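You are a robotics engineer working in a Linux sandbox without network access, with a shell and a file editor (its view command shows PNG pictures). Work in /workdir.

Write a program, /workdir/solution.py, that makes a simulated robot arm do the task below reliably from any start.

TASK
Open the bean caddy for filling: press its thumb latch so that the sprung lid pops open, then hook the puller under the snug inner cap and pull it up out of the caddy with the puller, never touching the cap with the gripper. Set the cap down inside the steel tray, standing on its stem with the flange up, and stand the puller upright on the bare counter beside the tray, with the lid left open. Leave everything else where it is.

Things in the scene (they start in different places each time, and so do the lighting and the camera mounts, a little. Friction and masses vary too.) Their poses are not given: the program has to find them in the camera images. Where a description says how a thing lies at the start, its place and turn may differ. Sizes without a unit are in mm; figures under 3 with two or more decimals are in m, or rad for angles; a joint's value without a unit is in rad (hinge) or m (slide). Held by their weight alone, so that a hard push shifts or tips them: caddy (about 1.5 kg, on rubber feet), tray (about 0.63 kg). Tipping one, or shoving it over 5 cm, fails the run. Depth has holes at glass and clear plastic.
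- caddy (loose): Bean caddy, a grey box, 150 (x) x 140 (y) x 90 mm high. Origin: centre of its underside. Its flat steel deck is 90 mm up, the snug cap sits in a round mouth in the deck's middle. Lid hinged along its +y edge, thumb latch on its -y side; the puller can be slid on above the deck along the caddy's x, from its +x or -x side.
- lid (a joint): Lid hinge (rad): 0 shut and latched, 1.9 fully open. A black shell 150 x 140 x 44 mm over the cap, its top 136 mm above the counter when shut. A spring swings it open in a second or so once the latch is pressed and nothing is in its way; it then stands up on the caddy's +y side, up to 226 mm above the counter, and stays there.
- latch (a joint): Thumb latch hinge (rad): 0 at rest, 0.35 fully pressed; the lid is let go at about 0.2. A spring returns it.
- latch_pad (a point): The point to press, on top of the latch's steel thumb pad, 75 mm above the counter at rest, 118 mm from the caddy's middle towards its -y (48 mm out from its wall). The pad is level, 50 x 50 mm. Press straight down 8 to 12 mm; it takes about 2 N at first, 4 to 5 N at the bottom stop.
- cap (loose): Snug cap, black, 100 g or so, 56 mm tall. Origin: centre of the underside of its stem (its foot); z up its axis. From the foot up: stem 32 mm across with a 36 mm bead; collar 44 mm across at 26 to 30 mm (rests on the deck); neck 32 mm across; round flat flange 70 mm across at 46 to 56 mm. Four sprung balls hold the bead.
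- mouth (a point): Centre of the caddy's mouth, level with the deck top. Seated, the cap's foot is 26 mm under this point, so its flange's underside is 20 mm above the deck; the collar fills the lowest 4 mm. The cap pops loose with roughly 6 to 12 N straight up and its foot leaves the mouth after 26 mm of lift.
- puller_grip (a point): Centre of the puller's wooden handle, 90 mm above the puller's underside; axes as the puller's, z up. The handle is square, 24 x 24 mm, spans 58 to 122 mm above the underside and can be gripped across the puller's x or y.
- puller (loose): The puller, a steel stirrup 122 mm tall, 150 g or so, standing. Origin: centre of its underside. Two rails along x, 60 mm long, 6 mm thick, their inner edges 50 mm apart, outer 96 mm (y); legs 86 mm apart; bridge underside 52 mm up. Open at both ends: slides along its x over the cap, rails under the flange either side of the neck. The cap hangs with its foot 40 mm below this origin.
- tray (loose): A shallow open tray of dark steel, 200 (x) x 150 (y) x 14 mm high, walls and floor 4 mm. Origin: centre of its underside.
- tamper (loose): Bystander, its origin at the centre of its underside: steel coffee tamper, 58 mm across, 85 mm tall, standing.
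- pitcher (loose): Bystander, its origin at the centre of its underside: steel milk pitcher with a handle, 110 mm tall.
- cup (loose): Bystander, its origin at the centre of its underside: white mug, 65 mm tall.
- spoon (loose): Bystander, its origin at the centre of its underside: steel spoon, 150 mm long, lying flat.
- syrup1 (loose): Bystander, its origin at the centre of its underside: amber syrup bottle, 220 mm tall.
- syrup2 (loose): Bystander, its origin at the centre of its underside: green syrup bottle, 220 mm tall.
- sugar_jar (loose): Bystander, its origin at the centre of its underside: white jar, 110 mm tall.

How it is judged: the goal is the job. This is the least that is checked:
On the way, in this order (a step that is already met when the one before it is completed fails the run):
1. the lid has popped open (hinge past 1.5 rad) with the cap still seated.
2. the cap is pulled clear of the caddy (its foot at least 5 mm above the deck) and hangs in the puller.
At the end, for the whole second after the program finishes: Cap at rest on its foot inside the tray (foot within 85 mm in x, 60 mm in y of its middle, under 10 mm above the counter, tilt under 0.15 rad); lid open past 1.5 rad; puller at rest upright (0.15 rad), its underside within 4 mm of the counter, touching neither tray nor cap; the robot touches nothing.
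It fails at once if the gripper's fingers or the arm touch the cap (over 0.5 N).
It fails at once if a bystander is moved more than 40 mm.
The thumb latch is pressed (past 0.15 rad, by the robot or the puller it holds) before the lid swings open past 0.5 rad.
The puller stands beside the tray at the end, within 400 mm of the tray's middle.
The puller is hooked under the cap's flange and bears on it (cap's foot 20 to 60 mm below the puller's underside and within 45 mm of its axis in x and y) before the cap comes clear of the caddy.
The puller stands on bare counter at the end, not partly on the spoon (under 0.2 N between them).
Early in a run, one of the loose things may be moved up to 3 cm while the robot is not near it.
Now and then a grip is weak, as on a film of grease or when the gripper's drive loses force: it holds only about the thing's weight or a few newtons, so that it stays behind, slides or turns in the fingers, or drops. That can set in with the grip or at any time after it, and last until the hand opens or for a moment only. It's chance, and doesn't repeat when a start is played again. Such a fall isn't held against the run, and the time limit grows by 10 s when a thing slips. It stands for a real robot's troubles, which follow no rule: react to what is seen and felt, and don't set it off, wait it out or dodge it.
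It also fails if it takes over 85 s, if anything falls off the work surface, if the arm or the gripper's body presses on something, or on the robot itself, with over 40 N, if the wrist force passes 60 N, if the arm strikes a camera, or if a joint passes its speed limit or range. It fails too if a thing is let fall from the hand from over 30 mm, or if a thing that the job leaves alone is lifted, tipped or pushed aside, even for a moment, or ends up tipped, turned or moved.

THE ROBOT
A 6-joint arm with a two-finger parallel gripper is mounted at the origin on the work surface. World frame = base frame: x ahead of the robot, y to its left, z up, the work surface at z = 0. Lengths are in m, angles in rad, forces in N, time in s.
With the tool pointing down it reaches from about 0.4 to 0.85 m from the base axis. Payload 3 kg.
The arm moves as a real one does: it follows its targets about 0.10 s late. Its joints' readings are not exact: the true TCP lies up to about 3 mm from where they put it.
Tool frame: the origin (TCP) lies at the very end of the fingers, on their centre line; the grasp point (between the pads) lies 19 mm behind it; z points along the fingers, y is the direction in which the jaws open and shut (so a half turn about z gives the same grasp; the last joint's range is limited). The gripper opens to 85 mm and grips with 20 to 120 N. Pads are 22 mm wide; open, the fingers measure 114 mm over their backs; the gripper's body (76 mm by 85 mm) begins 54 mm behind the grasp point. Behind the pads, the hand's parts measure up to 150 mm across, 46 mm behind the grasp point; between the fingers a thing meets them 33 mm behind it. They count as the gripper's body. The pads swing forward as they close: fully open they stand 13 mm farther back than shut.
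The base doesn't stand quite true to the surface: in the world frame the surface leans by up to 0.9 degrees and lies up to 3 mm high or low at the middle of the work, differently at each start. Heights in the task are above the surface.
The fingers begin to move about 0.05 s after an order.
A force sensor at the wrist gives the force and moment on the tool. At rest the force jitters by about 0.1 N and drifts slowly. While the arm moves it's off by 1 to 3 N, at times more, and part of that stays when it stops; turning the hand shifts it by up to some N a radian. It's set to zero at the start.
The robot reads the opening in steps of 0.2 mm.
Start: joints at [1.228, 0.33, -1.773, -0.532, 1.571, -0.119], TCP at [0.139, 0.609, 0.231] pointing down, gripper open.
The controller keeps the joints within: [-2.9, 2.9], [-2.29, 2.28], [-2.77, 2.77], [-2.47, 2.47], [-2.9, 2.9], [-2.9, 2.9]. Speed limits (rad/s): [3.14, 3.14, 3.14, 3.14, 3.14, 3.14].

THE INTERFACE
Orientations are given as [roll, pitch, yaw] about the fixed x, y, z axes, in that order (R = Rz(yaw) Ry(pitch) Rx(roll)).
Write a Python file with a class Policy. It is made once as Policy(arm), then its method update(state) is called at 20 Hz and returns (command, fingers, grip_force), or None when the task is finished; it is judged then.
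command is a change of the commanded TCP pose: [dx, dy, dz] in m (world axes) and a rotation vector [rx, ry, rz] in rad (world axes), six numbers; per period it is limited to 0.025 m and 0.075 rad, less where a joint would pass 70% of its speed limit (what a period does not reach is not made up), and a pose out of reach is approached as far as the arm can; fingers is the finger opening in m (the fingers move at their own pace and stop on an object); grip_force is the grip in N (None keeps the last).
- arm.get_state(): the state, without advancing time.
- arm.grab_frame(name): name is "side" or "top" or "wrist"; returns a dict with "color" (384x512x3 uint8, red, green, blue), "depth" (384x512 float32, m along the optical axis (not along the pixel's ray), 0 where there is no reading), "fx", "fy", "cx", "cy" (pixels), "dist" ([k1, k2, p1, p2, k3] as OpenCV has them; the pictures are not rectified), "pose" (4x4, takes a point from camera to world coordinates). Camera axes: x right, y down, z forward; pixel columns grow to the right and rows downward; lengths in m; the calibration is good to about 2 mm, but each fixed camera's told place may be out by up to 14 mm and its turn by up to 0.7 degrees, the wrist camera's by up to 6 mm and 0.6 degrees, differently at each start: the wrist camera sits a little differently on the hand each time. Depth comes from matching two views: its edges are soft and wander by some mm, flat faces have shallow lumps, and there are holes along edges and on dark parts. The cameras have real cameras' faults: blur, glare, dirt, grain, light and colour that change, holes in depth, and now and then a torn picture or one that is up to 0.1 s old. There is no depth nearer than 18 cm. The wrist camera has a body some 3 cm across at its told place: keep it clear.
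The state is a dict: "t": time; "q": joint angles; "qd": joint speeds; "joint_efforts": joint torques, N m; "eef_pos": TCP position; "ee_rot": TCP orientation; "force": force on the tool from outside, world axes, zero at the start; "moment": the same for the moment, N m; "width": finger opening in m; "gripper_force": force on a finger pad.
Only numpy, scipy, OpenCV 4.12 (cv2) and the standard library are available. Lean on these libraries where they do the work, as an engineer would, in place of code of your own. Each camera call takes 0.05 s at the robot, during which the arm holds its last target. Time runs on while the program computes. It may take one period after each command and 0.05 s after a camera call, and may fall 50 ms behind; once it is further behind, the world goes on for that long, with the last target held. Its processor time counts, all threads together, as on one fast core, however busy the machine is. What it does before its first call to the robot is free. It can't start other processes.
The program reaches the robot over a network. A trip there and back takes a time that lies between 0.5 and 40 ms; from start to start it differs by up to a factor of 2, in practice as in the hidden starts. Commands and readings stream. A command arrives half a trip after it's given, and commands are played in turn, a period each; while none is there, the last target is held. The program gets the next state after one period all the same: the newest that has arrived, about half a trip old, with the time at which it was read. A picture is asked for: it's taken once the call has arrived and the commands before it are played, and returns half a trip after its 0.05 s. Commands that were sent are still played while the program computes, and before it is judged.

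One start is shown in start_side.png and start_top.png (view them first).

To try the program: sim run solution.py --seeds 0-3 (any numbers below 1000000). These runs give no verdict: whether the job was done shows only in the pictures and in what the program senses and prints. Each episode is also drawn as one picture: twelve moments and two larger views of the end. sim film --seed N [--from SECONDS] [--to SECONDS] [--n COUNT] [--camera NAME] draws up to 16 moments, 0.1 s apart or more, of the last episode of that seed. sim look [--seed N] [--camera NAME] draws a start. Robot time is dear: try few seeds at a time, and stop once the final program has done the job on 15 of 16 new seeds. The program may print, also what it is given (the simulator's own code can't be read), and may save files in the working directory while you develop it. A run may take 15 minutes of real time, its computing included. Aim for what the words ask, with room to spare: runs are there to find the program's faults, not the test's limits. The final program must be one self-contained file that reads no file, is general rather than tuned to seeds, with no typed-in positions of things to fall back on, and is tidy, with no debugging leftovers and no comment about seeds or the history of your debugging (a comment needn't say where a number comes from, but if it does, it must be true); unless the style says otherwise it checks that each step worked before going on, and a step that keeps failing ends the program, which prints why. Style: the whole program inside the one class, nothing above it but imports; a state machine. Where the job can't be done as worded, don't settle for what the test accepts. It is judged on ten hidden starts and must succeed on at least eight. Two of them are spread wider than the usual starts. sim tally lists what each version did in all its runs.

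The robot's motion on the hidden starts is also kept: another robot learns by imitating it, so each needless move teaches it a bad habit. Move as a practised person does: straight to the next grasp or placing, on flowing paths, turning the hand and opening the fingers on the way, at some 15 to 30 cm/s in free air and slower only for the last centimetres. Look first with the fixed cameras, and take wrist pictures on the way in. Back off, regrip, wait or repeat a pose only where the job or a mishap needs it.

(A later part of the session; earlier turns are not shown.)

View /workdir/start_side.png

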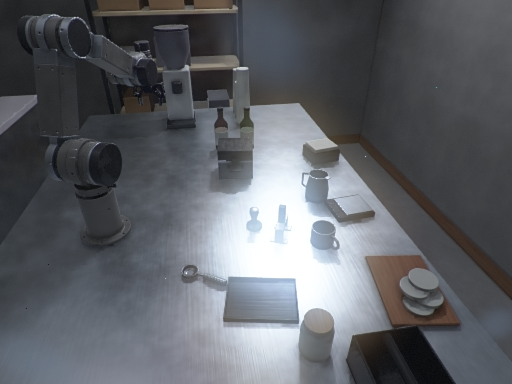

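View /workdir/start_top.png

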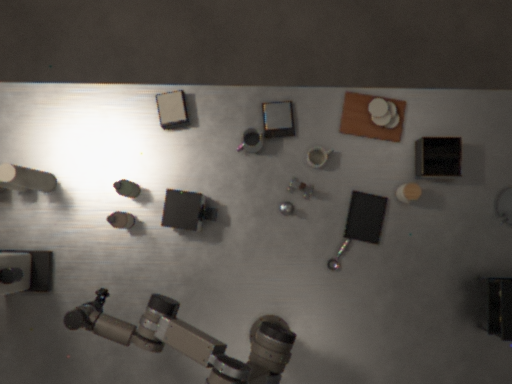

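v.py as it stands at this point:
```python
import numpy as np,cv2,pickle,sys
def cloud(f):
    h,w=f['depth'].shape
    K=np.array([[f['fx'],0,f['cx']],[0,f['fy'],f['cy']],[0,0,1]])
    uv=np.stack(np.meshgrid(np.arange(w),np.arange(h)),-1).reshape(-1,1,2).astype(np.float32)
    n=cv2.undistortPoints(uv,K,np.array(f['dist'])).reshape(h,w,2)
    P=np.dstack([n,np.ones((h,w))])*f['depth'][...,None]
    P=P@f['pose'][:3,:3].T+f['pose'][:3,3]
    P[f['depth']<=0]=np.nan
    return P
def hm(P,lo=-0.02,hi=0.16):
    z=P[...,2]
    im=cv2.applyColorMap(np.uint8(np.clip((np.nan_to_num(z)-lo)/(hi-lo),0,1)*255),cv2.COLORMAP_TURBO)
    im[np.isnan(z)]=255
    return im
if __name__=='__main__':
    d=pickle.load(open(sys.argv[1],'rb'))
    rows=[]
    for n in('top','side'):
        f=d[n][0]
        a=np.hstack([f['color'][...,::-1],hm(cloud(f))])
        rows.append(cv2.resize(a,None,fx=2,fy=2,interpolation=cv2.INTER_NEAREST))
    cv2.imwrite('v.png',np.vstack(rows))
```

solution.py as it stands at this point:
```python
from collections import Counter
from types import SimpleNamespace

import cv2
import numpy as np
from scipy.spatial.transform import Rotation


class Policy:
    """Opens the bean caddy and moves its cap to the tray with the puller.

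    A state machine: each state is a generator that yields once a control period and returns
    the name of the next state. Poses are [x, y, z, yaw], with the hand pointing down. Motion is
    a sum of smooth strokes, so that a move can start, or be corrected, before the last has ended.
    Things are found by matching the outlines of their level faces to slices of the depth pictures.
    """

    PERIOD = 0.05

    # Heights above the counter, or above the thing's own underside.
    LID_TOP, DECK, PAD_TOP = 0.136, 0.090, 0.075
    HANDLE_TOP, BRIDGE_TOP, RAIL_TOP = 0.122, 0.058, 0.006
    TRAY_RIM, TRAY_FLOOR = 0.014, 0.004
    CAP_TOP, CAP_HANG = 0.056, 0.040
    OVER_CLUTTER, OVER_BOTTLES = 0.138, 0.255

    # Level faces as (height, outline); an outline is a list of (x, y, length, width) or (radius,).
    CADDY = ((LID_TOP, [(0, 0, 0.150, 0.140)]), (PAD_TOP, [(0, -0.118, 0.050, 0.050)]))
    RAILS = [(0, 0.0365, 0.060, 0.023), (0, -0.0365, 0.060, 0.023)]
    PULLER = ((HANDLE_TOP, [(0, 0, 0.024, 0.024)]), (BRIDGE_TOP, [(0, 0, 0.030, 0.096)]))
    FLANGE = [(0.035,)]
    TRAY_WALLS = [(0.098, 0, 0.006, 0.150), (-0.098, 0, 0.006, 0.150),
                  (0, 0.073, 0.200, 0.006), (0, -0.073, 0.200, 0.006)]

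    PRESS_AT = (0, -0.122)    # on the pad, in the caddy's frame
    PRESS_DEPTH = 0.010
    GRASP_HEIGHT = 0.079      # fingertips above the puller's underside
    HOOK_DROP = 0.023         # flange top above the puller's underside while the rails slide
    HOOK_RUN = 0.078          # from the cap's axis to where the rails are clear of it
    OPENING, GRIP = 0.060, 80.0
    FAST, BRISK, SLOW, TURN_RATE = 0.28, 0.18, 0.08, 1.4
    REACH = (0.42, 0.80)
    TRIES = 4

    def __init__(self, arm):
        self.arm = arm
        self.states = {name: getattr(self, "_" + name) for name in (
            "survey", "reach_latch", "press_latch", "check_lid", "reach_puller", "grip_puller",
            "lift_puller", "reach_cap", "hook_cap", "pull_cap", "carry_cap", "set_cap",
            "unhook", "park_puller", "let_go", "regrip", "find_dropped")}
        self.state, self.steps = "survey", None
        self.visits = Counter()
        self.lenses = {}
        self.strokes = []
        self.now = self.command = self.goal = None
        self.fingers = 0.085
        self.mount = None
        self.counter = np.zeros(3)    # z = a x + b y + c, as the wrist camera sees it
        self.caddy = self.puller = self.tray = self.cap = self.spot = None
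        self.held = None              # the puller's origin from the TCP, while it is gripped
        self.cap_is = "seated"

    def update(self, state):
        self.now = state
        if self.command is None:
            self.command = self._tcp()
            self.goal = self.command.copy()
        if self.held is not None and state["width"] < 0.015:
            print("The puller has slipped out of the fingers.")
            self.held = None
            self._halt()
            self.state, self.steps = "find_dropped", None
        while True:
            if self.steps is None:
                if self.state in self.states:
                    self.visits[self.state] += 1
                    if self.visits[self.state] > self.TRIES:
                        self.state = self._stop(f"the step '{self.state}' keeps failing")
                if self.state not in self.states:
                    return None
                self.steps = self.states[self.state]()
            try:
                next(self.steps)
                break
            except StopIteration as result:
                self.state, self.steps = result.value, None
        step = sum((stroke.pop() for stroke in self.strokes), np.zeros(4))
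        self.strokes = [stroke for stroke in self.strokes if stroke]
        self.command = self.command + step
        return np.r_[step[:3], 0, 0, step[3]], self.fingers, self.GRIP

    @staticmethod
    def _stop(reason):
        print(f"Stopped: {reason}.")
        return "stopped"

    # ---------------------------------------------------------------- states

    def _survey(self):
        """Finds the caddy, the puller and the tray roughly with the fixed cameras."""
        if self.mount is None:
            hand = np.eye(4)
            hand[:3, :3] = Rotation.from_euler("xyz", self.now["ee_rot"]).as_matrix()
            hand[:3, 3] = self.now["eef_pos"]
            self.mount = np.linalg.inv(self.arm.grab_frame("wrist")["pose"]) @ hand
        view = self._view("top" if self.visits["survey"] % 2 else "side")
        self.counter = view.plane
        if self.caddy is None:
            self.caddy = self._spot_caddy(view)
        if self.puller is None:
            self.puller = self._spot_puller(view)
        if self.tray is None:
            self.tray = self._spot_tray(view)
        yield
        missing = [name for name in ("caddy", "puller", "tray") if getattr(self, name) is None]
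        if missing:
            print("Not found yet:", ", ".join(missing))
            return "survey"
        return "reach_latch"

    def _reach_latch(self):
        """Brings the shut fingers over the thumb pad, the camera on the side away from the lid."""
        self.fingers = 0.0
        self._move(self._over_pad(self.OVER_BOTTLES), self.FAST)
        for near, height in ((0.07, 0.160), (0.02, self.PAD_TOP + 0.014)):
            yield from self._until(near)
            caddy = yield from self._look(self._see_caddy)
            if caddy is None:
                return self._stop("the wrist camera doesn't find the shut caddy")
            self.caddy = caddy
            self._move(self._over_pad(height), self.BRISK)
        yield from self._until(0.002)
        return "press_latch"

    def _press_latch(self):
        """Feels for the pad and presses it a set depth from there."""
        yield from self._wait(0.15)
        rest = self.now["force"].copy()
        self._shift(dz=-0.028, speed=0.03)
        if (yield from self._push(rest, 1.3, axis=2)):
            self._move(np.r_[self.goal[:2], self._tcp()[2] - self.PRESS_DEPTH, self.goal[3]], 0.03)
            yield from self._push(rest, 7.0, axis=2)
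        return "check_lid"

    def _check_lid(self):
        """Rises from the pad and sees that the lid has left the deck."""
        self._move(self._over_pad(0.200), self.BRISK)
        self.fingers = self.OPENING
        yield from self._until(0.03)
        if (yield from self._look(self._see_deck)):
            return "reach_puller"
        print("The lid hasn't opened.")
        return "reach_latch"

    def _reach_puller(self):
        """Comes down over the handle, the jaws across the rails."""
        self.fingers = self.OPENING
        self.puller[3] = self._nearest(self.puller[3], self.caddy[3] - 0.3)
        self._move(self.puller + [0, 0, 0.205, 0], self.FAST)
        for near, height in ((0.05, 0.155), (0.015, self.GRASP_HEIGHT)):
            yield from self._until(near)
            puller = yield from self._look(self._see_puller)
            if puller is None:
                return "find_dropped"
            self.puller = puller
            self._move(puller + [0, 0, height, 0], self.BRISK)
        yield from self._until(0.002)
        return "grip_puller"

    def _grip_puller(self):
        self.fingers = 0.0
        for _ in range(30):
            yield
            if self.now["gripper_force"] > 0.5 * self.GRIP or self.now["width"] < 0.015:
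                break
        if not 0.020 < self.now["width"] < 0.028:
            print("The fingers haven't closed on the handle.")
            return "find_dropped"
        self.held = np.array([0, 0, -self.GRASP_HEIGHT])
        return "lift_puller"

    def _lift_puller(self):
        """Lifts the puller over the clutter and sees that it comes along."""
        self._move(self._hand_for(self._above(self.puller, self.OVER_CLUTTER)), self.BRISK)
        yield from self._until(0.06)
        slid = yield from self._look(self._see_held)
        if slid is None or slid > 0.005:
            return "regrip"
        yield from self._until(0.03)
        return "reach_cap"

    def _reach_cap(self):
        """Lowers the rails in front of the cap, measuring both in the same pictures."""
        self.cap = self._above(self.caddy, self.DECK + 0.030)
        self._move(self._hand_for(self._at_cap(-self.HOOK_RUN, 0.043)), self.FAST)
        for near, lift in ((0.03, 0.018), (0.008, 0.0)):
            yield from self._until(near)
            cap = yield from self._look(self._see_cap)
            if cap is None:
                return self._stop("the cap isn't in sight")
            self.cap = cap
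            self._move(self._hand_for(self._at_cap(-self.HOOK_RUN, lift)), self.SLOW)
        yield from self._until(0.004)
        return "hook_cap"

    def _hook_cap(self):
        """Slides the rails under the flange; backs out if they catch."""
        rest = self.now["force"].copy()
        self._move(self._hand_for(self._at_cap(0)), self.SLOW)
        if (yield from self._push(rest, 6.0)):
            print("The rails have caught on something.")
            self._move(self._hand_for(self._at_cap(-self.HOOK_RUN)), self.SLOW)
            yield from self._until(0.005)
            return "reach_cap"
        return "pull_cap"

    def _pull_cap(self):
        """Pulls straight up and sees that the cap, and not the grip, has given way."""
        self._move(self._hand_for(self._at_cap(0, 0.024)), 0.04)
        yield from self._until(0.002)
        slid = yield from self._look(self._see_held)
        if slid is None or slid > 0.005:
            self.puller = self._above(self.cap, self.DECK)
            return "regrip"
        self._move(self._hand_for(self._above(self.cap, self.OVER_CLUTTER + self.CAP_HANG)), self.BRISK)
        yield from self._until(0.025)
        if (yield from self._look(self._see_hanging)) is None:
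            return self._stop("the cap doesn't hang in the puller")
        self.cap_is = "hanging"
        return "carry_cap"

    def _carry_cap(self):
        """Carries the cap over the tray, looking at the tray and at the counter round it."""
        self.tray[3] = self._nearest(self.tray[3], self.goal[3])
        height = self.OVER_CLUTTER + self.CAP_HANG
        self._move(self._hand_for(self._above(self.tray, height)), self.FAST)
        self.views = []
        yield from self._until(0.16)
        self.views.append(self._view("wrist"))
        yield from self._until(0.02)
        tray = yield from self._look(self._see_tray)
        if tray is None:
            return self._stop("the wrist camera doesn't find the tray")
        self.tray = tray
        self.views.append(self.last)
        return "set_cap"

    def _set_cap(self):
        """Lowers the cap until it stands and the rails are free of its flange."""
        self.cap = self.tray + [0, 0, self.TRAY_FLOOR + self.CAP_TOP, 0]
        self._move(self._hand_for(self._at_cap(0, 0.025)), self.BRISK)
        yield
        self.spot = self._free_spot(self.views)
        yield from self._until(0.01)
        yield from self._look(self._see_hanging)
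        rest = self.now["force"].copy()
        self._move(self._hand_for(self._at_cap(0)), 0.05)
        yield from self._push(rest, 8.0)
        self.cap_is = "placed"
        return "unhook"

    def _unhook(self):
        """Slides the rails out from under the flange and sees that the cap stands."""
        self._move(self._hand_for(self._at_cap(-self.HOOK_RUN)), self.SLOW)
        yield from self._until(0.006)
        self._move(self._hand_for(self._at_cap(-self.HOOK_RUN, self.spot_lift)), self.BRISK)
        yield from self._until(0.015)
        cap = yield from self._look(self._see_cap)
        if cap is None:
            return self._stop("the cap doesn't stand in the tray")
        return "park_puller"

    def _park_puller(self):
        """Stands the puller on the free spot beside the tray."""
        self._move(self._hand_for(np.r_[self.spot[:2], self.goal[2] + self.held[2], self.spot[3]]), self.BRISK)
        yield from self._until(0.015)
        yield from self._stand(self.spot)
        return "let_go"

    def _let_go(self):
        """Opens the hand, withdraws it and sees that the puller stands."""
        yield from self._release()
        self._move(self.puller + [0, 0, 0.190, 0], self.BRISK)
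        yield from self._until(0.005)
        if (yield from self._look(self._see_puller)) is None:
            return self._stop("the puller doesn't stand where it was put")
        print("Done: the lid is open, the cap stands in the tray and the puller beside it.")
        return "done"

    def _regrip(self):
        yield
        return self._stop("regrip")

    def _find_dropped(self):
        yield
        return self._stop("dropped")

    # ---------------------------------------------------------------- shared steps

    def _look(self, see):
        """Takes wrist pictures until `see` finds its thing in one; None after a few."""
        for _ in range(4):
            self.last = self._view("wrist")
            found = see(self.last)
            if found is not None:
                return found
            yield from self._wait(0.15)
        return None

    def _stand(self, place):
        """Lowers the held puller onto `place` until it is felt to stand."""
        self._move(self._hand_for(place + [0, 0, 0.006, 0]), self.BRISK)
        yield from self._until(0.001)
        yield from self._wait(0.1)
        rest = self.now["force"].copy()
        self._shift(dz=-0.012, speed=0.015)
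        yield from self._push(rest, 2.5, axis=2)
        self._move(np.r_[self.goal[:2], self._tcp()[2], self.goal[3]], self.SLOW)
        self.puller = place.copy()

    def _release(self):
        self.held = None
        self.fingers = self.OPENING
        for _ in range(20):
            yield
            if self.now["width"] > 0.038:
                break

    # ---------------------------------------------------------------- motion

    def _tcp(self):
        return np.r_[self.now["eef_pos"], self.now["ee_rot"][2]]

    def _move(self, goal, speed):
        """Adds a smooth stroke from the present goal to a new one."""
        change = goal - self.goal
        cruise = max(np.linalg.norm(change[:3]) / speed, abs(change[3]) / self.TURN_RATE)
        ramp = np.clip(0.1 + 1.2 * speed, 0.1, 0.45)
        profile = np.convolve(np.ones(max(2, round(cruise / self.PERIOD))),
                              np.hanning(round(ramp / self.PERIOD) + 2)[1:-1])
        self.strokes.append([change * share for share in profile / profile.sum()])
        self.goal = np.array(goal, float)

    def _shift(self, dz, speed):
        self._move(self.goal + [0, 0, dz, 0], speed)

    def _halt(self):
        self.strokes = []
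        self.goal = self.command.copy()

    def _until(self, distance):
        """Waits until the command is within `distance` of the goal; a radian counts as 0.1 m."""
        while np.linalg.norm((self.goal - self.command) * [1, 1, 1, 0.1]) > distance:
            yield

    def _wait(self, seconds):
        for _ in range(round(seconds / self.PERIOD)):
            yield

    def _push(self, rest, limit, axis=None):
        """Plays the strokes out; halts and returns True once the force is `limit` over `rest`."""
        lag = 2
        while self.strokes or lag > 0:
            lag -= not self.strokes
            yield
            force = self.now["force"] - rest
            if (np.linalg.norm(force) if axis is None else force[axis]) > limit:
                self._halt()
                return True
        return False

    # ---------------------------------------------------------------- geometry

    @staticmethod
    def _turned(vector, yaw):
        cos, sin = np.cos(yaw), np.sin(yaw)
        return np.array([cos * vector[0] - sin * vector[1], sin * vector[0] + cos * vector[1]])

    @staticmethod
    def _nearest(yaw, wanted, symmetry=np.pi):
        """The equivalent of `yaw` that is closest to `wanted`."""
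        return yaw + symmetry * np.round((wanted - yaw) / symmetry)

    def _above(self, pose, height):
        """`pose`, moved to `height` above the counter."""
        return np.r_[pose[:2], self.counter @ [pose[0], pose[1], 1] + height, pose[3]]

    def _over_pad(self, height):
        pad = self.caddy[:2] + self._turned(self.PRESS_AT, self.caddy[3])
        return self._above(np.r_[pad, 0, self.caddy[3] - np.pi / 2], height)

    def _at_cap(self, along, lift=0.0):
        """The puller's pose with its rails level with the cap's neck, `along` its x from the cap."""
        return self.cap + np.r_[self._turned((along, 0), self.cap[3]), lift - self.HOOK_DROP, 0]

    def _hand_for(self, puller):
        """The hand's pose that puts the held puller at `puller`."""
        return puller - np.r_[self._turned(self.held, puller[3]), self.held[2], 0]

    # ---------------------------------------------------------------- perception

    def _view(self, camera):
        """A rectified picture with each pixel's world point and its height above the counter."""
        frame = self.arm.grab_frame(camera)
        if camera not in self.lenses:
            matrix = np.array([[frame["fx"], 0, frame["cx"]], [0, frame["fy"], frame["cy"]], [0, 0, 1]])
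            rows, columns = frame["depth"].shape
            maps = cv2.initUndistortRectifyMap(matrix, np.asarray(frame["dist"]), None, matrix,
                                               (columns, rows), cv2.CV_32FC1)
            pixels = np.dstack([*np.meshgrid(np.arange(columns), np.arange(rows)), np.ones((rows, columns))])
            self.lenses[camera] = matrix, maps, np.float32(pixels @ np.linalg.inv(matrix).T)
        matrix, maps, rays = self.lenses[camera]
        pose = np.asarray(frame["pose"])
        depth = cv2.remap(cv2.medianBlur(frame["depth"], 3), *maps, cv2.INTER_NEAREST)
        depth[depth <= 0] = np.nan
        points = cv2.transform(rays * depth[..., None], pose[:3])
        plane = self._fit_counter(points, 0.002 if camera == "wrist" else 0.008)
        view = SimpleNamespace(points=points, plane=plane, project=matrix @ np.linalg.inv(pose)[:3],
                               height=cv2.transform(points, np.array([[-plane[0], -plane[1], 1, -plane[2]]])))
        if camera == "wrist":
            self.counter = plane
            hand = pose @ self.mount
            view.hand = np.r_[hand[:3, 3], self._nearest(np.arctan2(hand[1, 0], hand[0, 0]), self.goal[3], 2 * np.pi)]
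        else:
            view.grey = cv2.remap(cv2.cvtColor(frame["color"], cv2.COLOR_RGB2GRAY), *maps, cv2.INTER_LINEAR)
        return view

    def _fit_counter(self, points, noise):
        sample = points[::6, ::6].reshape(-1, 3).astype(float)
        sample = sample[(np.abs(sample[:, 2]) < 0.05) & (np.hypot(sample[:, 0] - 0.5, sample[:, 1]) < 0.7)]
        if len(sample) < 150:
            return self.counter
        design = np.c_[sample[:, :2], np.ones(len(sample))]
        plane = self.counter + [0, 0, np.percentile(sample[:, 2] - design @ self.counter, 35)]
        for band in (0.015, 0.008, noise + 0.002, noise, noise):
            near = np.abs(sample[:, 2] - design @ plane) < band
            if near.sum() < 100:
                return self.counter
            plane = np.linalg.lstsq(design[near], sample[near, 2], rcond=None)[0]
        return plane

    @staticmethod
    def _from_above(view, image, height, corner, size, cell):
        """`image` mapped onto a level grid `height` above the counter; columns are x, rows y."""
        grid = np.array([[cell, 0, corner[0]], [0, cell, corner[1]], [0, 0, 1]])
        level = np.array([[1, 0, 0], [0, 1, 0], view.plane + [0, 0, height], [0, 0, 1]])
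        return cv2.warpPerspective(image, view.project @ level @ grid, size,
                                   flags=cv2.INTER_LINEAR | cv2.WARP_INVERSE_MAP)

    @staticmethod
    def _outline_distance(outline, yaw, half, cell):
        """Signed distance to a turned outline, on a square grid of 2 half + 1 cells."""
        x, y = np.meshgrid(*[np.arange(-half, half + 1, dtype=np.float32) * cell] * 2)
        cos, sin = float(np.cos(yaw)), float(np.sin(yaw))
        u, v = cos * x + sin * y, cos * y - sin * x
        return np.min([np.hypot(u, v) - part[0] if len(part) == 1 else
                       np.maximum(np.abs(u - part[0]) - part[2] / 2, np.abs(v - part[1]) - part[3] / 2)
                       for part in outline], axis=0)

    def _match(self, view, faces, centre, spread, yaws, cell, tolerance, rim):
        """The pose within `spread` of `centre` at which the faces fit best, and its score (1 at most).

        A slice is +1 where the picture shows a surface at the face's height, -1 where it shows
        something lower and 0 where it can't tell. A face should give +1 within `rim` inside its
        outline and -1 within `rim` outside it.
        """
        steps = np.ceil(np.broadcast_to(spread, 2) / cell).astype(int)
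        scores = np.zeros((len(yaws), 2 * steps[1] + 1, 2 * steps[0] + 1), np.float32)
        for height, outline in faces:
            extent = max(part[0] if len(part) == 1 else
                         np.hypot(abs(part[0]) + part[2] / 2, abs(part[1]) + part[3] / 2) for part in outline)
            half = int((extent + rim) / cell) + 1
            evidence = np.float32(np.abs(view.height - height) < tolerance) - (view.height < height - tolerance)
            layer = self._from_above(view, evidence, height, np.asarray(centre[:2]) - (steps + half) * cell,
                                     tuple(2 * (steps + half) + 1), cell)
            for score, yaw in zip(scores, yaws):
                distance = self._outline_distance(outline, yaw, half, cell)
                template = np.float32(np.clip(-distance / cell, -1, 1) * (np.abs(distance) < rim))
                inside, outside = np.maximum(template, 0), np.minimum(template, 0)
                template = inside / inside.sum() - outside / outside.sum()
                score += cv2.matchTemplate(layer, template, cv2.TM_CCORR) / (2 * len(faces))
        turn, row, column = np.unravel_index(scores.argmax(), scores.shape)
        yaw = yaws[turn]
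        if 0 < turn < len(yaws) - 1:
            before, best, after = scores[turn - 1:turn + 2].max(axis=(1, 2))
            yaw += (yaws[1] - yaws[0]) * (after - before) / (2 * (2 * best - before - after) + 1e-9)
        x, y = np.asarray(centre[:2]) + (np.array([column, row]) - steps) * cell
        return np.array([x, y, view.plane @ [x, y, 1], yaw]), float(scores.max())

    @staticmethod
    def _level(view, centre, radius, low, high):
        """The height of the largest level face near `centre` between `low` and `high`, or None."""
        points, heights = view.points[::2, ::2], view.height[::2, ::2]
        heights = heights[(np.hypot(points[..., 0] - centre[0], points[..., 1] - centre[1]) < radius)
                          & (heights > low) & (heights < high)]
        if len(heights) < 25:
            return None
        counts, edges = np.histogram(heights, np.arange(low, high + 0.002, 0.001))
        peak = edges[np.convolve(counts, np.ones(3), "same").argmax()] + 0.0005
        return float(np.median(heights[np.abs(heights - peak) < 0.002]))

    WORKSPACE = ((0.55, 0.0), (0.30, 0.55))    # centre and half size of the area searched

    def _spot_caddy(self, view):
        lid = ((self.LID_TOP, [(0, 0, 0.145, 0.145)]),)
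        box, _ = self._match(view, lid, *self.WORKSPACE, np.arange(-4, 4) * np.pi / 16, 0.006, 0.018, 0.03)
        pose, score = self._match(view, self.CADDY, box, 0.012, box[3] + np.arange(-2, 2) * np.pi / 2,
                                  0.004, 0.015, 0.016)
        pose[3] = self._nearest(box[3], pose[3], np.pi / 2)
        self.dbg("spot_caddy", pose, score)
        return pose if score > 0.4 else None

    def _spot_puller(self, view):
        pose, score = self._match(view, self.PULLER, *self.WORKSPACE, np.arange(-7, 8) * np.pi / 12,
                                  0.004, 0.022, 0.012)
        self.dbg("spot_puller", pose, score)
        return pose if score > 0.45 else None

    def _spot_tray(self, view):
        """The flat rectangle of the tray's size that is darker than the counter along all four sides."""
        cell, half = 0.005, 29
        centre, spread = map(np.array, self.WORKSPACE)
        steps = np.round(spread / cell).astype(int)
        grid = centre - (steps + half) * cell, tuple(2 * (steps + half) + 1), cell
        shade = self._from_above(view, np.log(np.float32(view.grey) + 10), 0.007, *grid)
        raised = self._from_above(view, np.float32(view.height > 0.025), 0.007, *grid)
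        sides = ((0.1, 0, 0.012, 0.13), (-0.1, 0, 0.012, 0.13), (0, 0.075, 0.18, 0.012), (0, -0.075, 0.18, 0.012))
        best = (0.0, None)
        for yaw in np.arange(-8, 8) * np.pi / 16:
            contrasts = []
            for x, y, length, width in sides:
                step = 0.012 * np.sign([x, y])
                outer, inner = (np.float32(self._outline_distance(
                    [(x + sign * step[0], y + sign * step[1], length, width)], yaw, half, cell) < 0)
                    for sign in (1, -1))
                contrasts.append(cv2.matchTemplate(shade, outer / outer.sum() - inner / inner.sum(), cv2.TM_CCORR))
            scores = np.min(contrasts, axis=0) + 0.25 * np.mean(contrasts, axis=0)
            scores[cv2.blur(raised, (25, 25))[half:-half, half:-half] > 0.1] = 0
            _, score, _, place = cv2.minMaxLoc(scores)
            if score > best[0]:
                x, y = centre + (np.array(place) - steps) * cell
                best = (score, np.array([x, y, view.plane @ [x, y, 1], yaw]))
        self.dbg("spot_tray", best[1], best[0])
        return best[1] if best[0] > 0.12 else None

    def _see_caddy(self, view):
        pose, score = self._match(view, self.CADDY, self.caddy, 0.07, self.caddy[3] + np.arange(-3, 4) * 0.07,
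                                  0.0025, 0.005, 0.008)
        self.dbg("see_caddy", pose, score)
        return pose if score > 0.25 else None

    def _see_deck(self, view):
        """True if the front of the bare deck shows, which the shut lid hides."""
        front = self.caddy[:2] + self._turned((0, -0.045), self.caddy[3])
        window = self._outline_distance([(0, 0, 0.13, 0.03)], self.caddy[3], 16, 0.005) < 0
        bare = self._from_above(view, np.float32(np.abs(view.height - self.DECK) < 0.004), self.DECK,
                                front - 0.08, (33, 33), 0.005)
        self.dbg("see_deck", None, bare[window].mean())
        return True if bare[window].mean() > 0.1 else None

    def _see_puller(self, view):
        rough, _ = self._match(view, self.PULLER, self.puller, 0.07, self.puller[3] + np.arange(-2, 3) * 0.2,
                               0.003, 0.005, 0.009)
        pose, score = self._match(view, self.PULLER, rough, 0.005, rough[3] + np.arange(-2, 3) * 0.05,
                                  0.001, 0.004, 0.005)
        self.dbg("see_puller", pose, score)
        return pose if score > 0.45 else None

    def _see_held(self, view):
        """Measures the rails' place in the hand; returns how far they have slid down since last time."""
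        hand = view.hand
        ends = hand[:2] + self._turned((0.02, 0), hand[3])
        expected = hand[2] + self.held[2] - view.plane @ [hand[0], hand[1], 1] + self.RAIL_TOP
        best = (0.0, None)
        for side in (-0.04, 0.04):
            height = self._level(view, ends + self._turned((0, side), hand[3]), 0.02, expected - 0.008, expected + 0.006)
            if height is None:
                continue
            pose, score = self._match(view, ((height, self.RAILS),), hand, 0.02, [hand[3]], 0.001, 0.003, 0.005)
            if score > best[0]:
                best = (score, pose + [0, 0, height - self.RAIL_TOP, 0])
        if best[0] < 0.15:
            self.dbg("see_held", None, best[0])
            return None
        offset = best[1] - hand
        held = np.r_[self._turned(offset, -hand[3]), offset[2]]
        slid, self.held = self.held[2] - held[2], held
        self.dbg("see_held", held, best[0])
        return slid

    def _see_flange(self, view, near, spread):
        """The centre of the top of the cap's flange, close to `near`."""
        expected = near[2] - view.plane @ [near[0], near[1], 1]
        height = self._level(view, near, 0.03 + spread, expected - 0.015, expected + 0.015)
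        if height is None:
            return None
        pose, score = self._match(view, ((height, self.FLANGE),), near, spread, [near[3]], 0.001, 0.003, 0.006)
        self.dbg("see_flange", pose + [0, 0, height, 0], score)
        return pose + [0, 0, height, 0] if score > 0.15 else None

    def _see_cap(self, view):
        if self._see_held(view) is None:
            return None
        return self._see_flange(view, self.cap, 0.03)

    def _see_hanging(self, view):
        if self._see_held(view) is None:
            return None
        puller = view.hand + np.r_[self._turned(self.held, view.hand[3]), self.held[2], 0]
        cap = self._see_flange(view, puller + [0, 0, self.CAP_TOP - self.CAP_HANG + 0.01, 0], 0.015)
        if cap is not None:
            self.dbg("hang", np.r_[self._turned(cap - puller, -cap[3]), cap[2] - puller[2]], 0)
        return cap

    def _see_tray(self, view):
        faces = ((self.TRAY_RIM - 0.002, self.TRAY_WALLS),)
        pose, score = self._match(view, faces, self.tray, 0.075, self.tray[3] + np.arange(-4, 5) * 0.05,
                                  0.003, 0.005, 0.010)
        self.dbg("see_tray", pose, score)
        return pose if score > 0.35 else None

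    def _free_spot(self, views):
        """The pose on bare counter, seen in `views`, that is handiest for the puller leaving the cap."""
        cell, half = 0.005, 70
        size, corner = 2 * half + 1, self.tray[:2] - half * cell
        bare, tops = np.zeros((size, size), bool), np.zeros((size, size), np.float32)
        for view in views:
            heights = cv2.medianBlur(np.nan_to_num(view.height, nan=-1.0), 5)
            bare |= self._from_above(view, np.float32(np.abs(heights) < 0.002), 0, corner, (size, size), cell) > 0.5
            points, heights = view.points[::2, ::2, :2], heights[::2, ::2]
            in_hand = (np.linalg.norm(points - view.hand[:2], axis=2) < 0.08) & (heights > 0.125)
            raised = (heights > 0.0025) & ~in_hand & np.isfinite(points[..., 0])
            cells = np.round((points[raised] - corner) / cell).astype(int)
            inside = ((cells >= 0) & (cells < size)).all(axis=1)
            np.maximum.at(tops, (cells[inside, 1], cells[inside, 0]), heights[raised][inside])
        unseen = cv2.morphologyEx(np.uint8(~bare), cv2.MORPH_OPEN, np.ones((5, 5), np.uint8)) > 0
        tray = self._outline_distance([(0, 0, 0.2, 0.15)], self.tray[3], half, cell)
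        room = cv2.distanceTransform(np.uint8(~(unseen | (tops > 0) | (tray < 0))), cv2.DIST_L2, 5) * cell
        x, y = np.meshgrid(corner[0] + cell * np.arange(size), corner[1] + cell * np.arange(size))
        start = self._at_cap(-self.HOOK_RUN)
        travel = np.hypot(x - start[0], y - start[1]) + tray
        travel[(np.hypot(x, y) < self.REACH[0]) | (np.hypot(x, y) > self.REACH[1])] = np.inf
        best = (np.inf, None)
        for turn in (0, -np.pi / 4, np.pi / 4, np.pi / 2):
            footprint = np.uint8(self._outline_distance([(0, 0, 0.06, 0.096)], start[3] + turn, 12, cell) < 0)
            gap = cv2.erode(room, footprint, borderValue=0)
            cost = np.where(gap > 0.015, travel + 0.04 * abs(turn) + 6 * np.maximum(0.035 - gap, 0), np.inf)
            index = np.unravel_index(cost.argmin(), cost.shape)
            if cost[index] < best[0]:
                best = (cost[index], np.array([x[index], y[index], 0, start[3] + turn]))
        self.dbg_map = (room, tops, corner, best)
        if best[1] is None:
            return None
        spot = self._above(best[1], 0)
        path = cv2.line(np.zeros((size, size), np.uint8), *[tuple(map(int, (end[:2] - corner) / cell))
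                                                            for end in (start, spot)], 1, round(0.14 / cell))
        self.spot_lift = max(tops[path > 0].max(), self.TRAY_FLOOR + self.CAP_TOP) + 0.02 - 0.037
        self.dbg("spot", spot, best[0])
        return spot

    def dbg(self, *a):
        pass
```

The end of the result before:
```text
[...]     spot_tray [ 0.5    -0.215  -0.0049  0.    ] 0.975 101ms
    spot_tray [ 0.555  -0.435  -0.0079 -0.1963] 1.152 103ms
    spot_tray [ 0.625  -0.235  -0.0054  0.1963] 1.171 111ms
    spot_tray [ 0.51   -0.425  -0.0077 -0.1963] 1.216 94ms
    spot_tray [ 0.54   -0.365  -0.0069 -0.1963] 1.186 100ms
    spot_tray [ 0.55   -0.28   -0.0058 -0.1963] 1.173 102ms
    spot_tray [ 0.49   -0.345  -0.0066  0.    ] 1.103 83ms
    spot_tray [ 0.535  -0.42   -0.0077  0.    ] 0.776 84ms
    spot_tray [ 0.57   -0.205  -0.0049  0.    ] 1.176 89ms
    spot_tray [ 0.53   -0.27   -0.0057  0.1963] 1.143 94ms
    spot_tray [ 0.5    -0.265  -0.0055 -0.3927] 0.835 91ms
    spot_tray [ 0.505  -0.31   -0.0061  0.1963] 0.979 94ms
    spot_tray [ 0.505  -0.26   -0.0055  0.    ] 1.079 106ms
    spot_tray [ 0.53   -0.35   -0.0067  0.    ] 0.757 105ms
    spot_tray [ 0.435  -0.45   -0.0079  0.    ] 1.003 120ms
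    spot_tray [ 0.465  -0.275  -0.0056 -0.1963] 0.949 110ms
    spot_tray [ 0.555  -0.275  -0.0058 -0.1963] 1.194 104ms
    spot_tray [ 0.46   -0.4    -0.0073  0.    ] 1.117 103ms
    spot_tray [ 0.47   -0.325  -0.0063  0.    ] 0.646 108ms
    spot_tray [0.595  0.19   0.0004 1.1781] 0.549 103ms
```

```bash
cd /workdir; cat > mk.py <<'E'
# builds dev.py = solution + logging subclass
src=open('solution.py').read().replace('class Policy:','class Base:')
src+='''

import pickle,time,os
np.set_printoptions(precision=4,suppress=True,linewidth=200)
class Arm:
    def __init__(s,a,p): s.a=a;s.p=p;s.fr=[]
    def grab_frame(s,n):
        f=s.a.grab_frame(n);s.fr.append(dict(f,name=n,t=s.p.now['t'],state=s.p.state));return f
    def get_state(s): return s.a.get_state()
class Policy(Base):
    def __init__(s,arm):
        super().__init__(Arm(arm,s));s.log=[];s.prev=None;s.lines=[]
    def dbg(s,n,p,sc):
        s.lines.append('%6.2f    #%d %s %s %.3f'%(s.now['t'],len(s.arm.fr)-1,n,p,sc))
    def update(s,st):
        try: r=super().update(st)
        except Exception:
            import traceback;traceback.print_exc();print(traceback.format_exc());r=None
        #HOOK
        if s.state!=s.prev: s.lines.append('%6.2f %s'%(st['t'],s.state));s.prev=s.state
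        s.log.append(dict(st,cmd=s.command.copy(),state=s.state,fingers=s.fingers))
        if r is None:
            pickle.dump(dict(fr=s.arm.fr,log=s.log,lines=s.lines,map=getattr(s,'dbg_map',None)),open('/workdir/data/last.pkl','wb'))
        return r
'''
import sys
if len(sys.argv)>1: src=src.replace('#HOOK',open(sys.argv[1]).read().strip().replace('\n','\n        '))
open('dev.py','w').write(src)
E
cat > r.sh <<'E'
#!/bin/bash
python3 mk.py $HOOK
for s in "$@"; do rm -f data/last.pkl; sim run dev.py --seeds $s-$s | grep -v '^1 run'; mv data/last.pkl data/r$s.pkl; done
E
chmod +x r.sh
cat > sh.py <<'E'
from v import *
np.set_printoptions(precision=4,suppress=True,linewidth=200)
d=pickle.load(open(f'data/r{sys.argv[1]}.pkl','rb'))
if len(sys.argv)==2: print('\n'.join(d['lines']))
elif sys.argv[2]=='f':
    fr=[(i,f) for i,f in enumerate(d['fr']) if len(sys.argv)==3 or str(i) in sys.argv[3:]]
    t=[]
    for i,f in fr:
        a=np.hstack([f['color'][...,::-1],hm(cloud(f),-.01,.22)]).copy();cv2.putText(a,f"{i} {f['t']:.1f} {f['state']}",(5,20),0,.7,(0,0,255),2);t.append(a)
    n=2 if len(t)<=8 else 3
    while len(t)%n:t.append(t[0]*0)
    im=np.vstack([np.hstack(t[i:i+n]) for i in range(0,len(t),n)]);cv2.imwrite('v.png',cv2.resize(im,None,fx=2/n,fy=2/n,interpolation=3))
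else:
    for s in d['log']:
        if float(sys.argv[2])<=s['t']<=float(sys.argv[3]): print('%.2f %-12s'%(s['t'],s['state']),(s['eef_pos']*1e3).round(1),(s['cmd'][:3]*1e3).round(1),s['force'].round(1),s['moment'].round(2),round(s['width']*1e3,1),round(s['gripper_force'],1))
E
./r.sh 0; python3 sh.py 0; python3 sh.py 0 f
```

View /workdir/v.png

```text
seed 0: ran (22.43 s)
  peaks (forces smoothed over 0.04 s; joint_speed as a share of its limit): {'wrist_N': 21.62, 'joint_speed': 0.34}
  printed:
    Done: the lid is open, the cap stands in the tray and the puller beside it.
seed 0 drawn, picture: /workdir/pics/film_8_0.png
  0.00    #1 spot_caddy [ 0.556   0.244   0.0126 -0.3381] 0.660
  0.00    #1 spot_puller [ 0.646   0.032   0.0102 -1.8326] 0.729
  0.00    #1 spot_tray [ 0.54   -0.18    0.0084 -0.3927] 1.069
  0.00 survey
  0.21 reach_latch
  2.56    #2 see_caddy [ 0.551   0.2565  0.0076 -0.3504] 0.470
  3.24    #3 see_caddy [ 0.5535  0.254   0.0076 -0.3197] 0.349
  3.93 press_latch
  5.03 check_lid
  5.78    #4 see_deck None 0.410
  5.78 reach_puller
  6.52    #5 see_puller [ 0.648   0.048   0.0048 -1.9606] 0.695
  7.01    #6 see_puller [ 0.648   0.046   0.0045 -1.951 ] 0.709
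  7.69 grip_puller
  8.04 lift_puller
  8.59    #7 see_held [-0.0002 -0.0022 -0.0804] 0.342
  8.88 reach_cap
 10.18    #8 see_held [-0.0004 -0.0014 -0.081 ] 0.350
 10.18    #8 see_flange [ 0.5455  0.247   0.1265 -0.3197] 0.733
 10.62    #9 see_held [-0.0006 -0.0013 -0.0808] 0.360
 10.62    #9 see_flange [ 0.5445  0.246   0.1259 -0.3197] 0.854
 11.01 hook_cap
 12.21 pull_cap
 12.86    #10 see_held [-0.0003 -0.0022 -0.081 ] 0.243
 13.24    #11 see_held [-0.0003 -0.0022 -0.081 ] 0.224
 13.24    #11 see_flange [ 0.5457  0.2441  0.1621 -0.3199] 0.446
 13.24    #11 hang [ 0.0013 -0.0006  0.0165] 0.000
 13.24 carry_cap
 15.07    #13 see_tray [ 0.537  -0.177   0.0018 -0.2834] 0.610
 15.07 set_cap
 15.21    #13 spot [ 0.342  -0.257  -0.0006 -0.2834] 0.222
 15.86    #14 see_held [ 0.0006 -0.0019 -0.0811] 0.223
 15.86    #14 see_flange [ 0.5436 -0.1848  0.107  -0.3061] 0.430
 15.86    #14 hang [ 0.0034 -0.0042  0.0167] 0.000
 16.64 unhook
 17.94    #15 see_held [-0.0007 -0.0012 -0.081 ] 0.362
 17.94    #15 see_flange [ 0.537  -0.181   0.0626 -0.2834] 0.700
 17.94 park_puller
 20.08 let_go
 21.03    #16 see_puller [ 0.344  -0.259   0.0024 -0.2852] 0.724
 21.03 done
```

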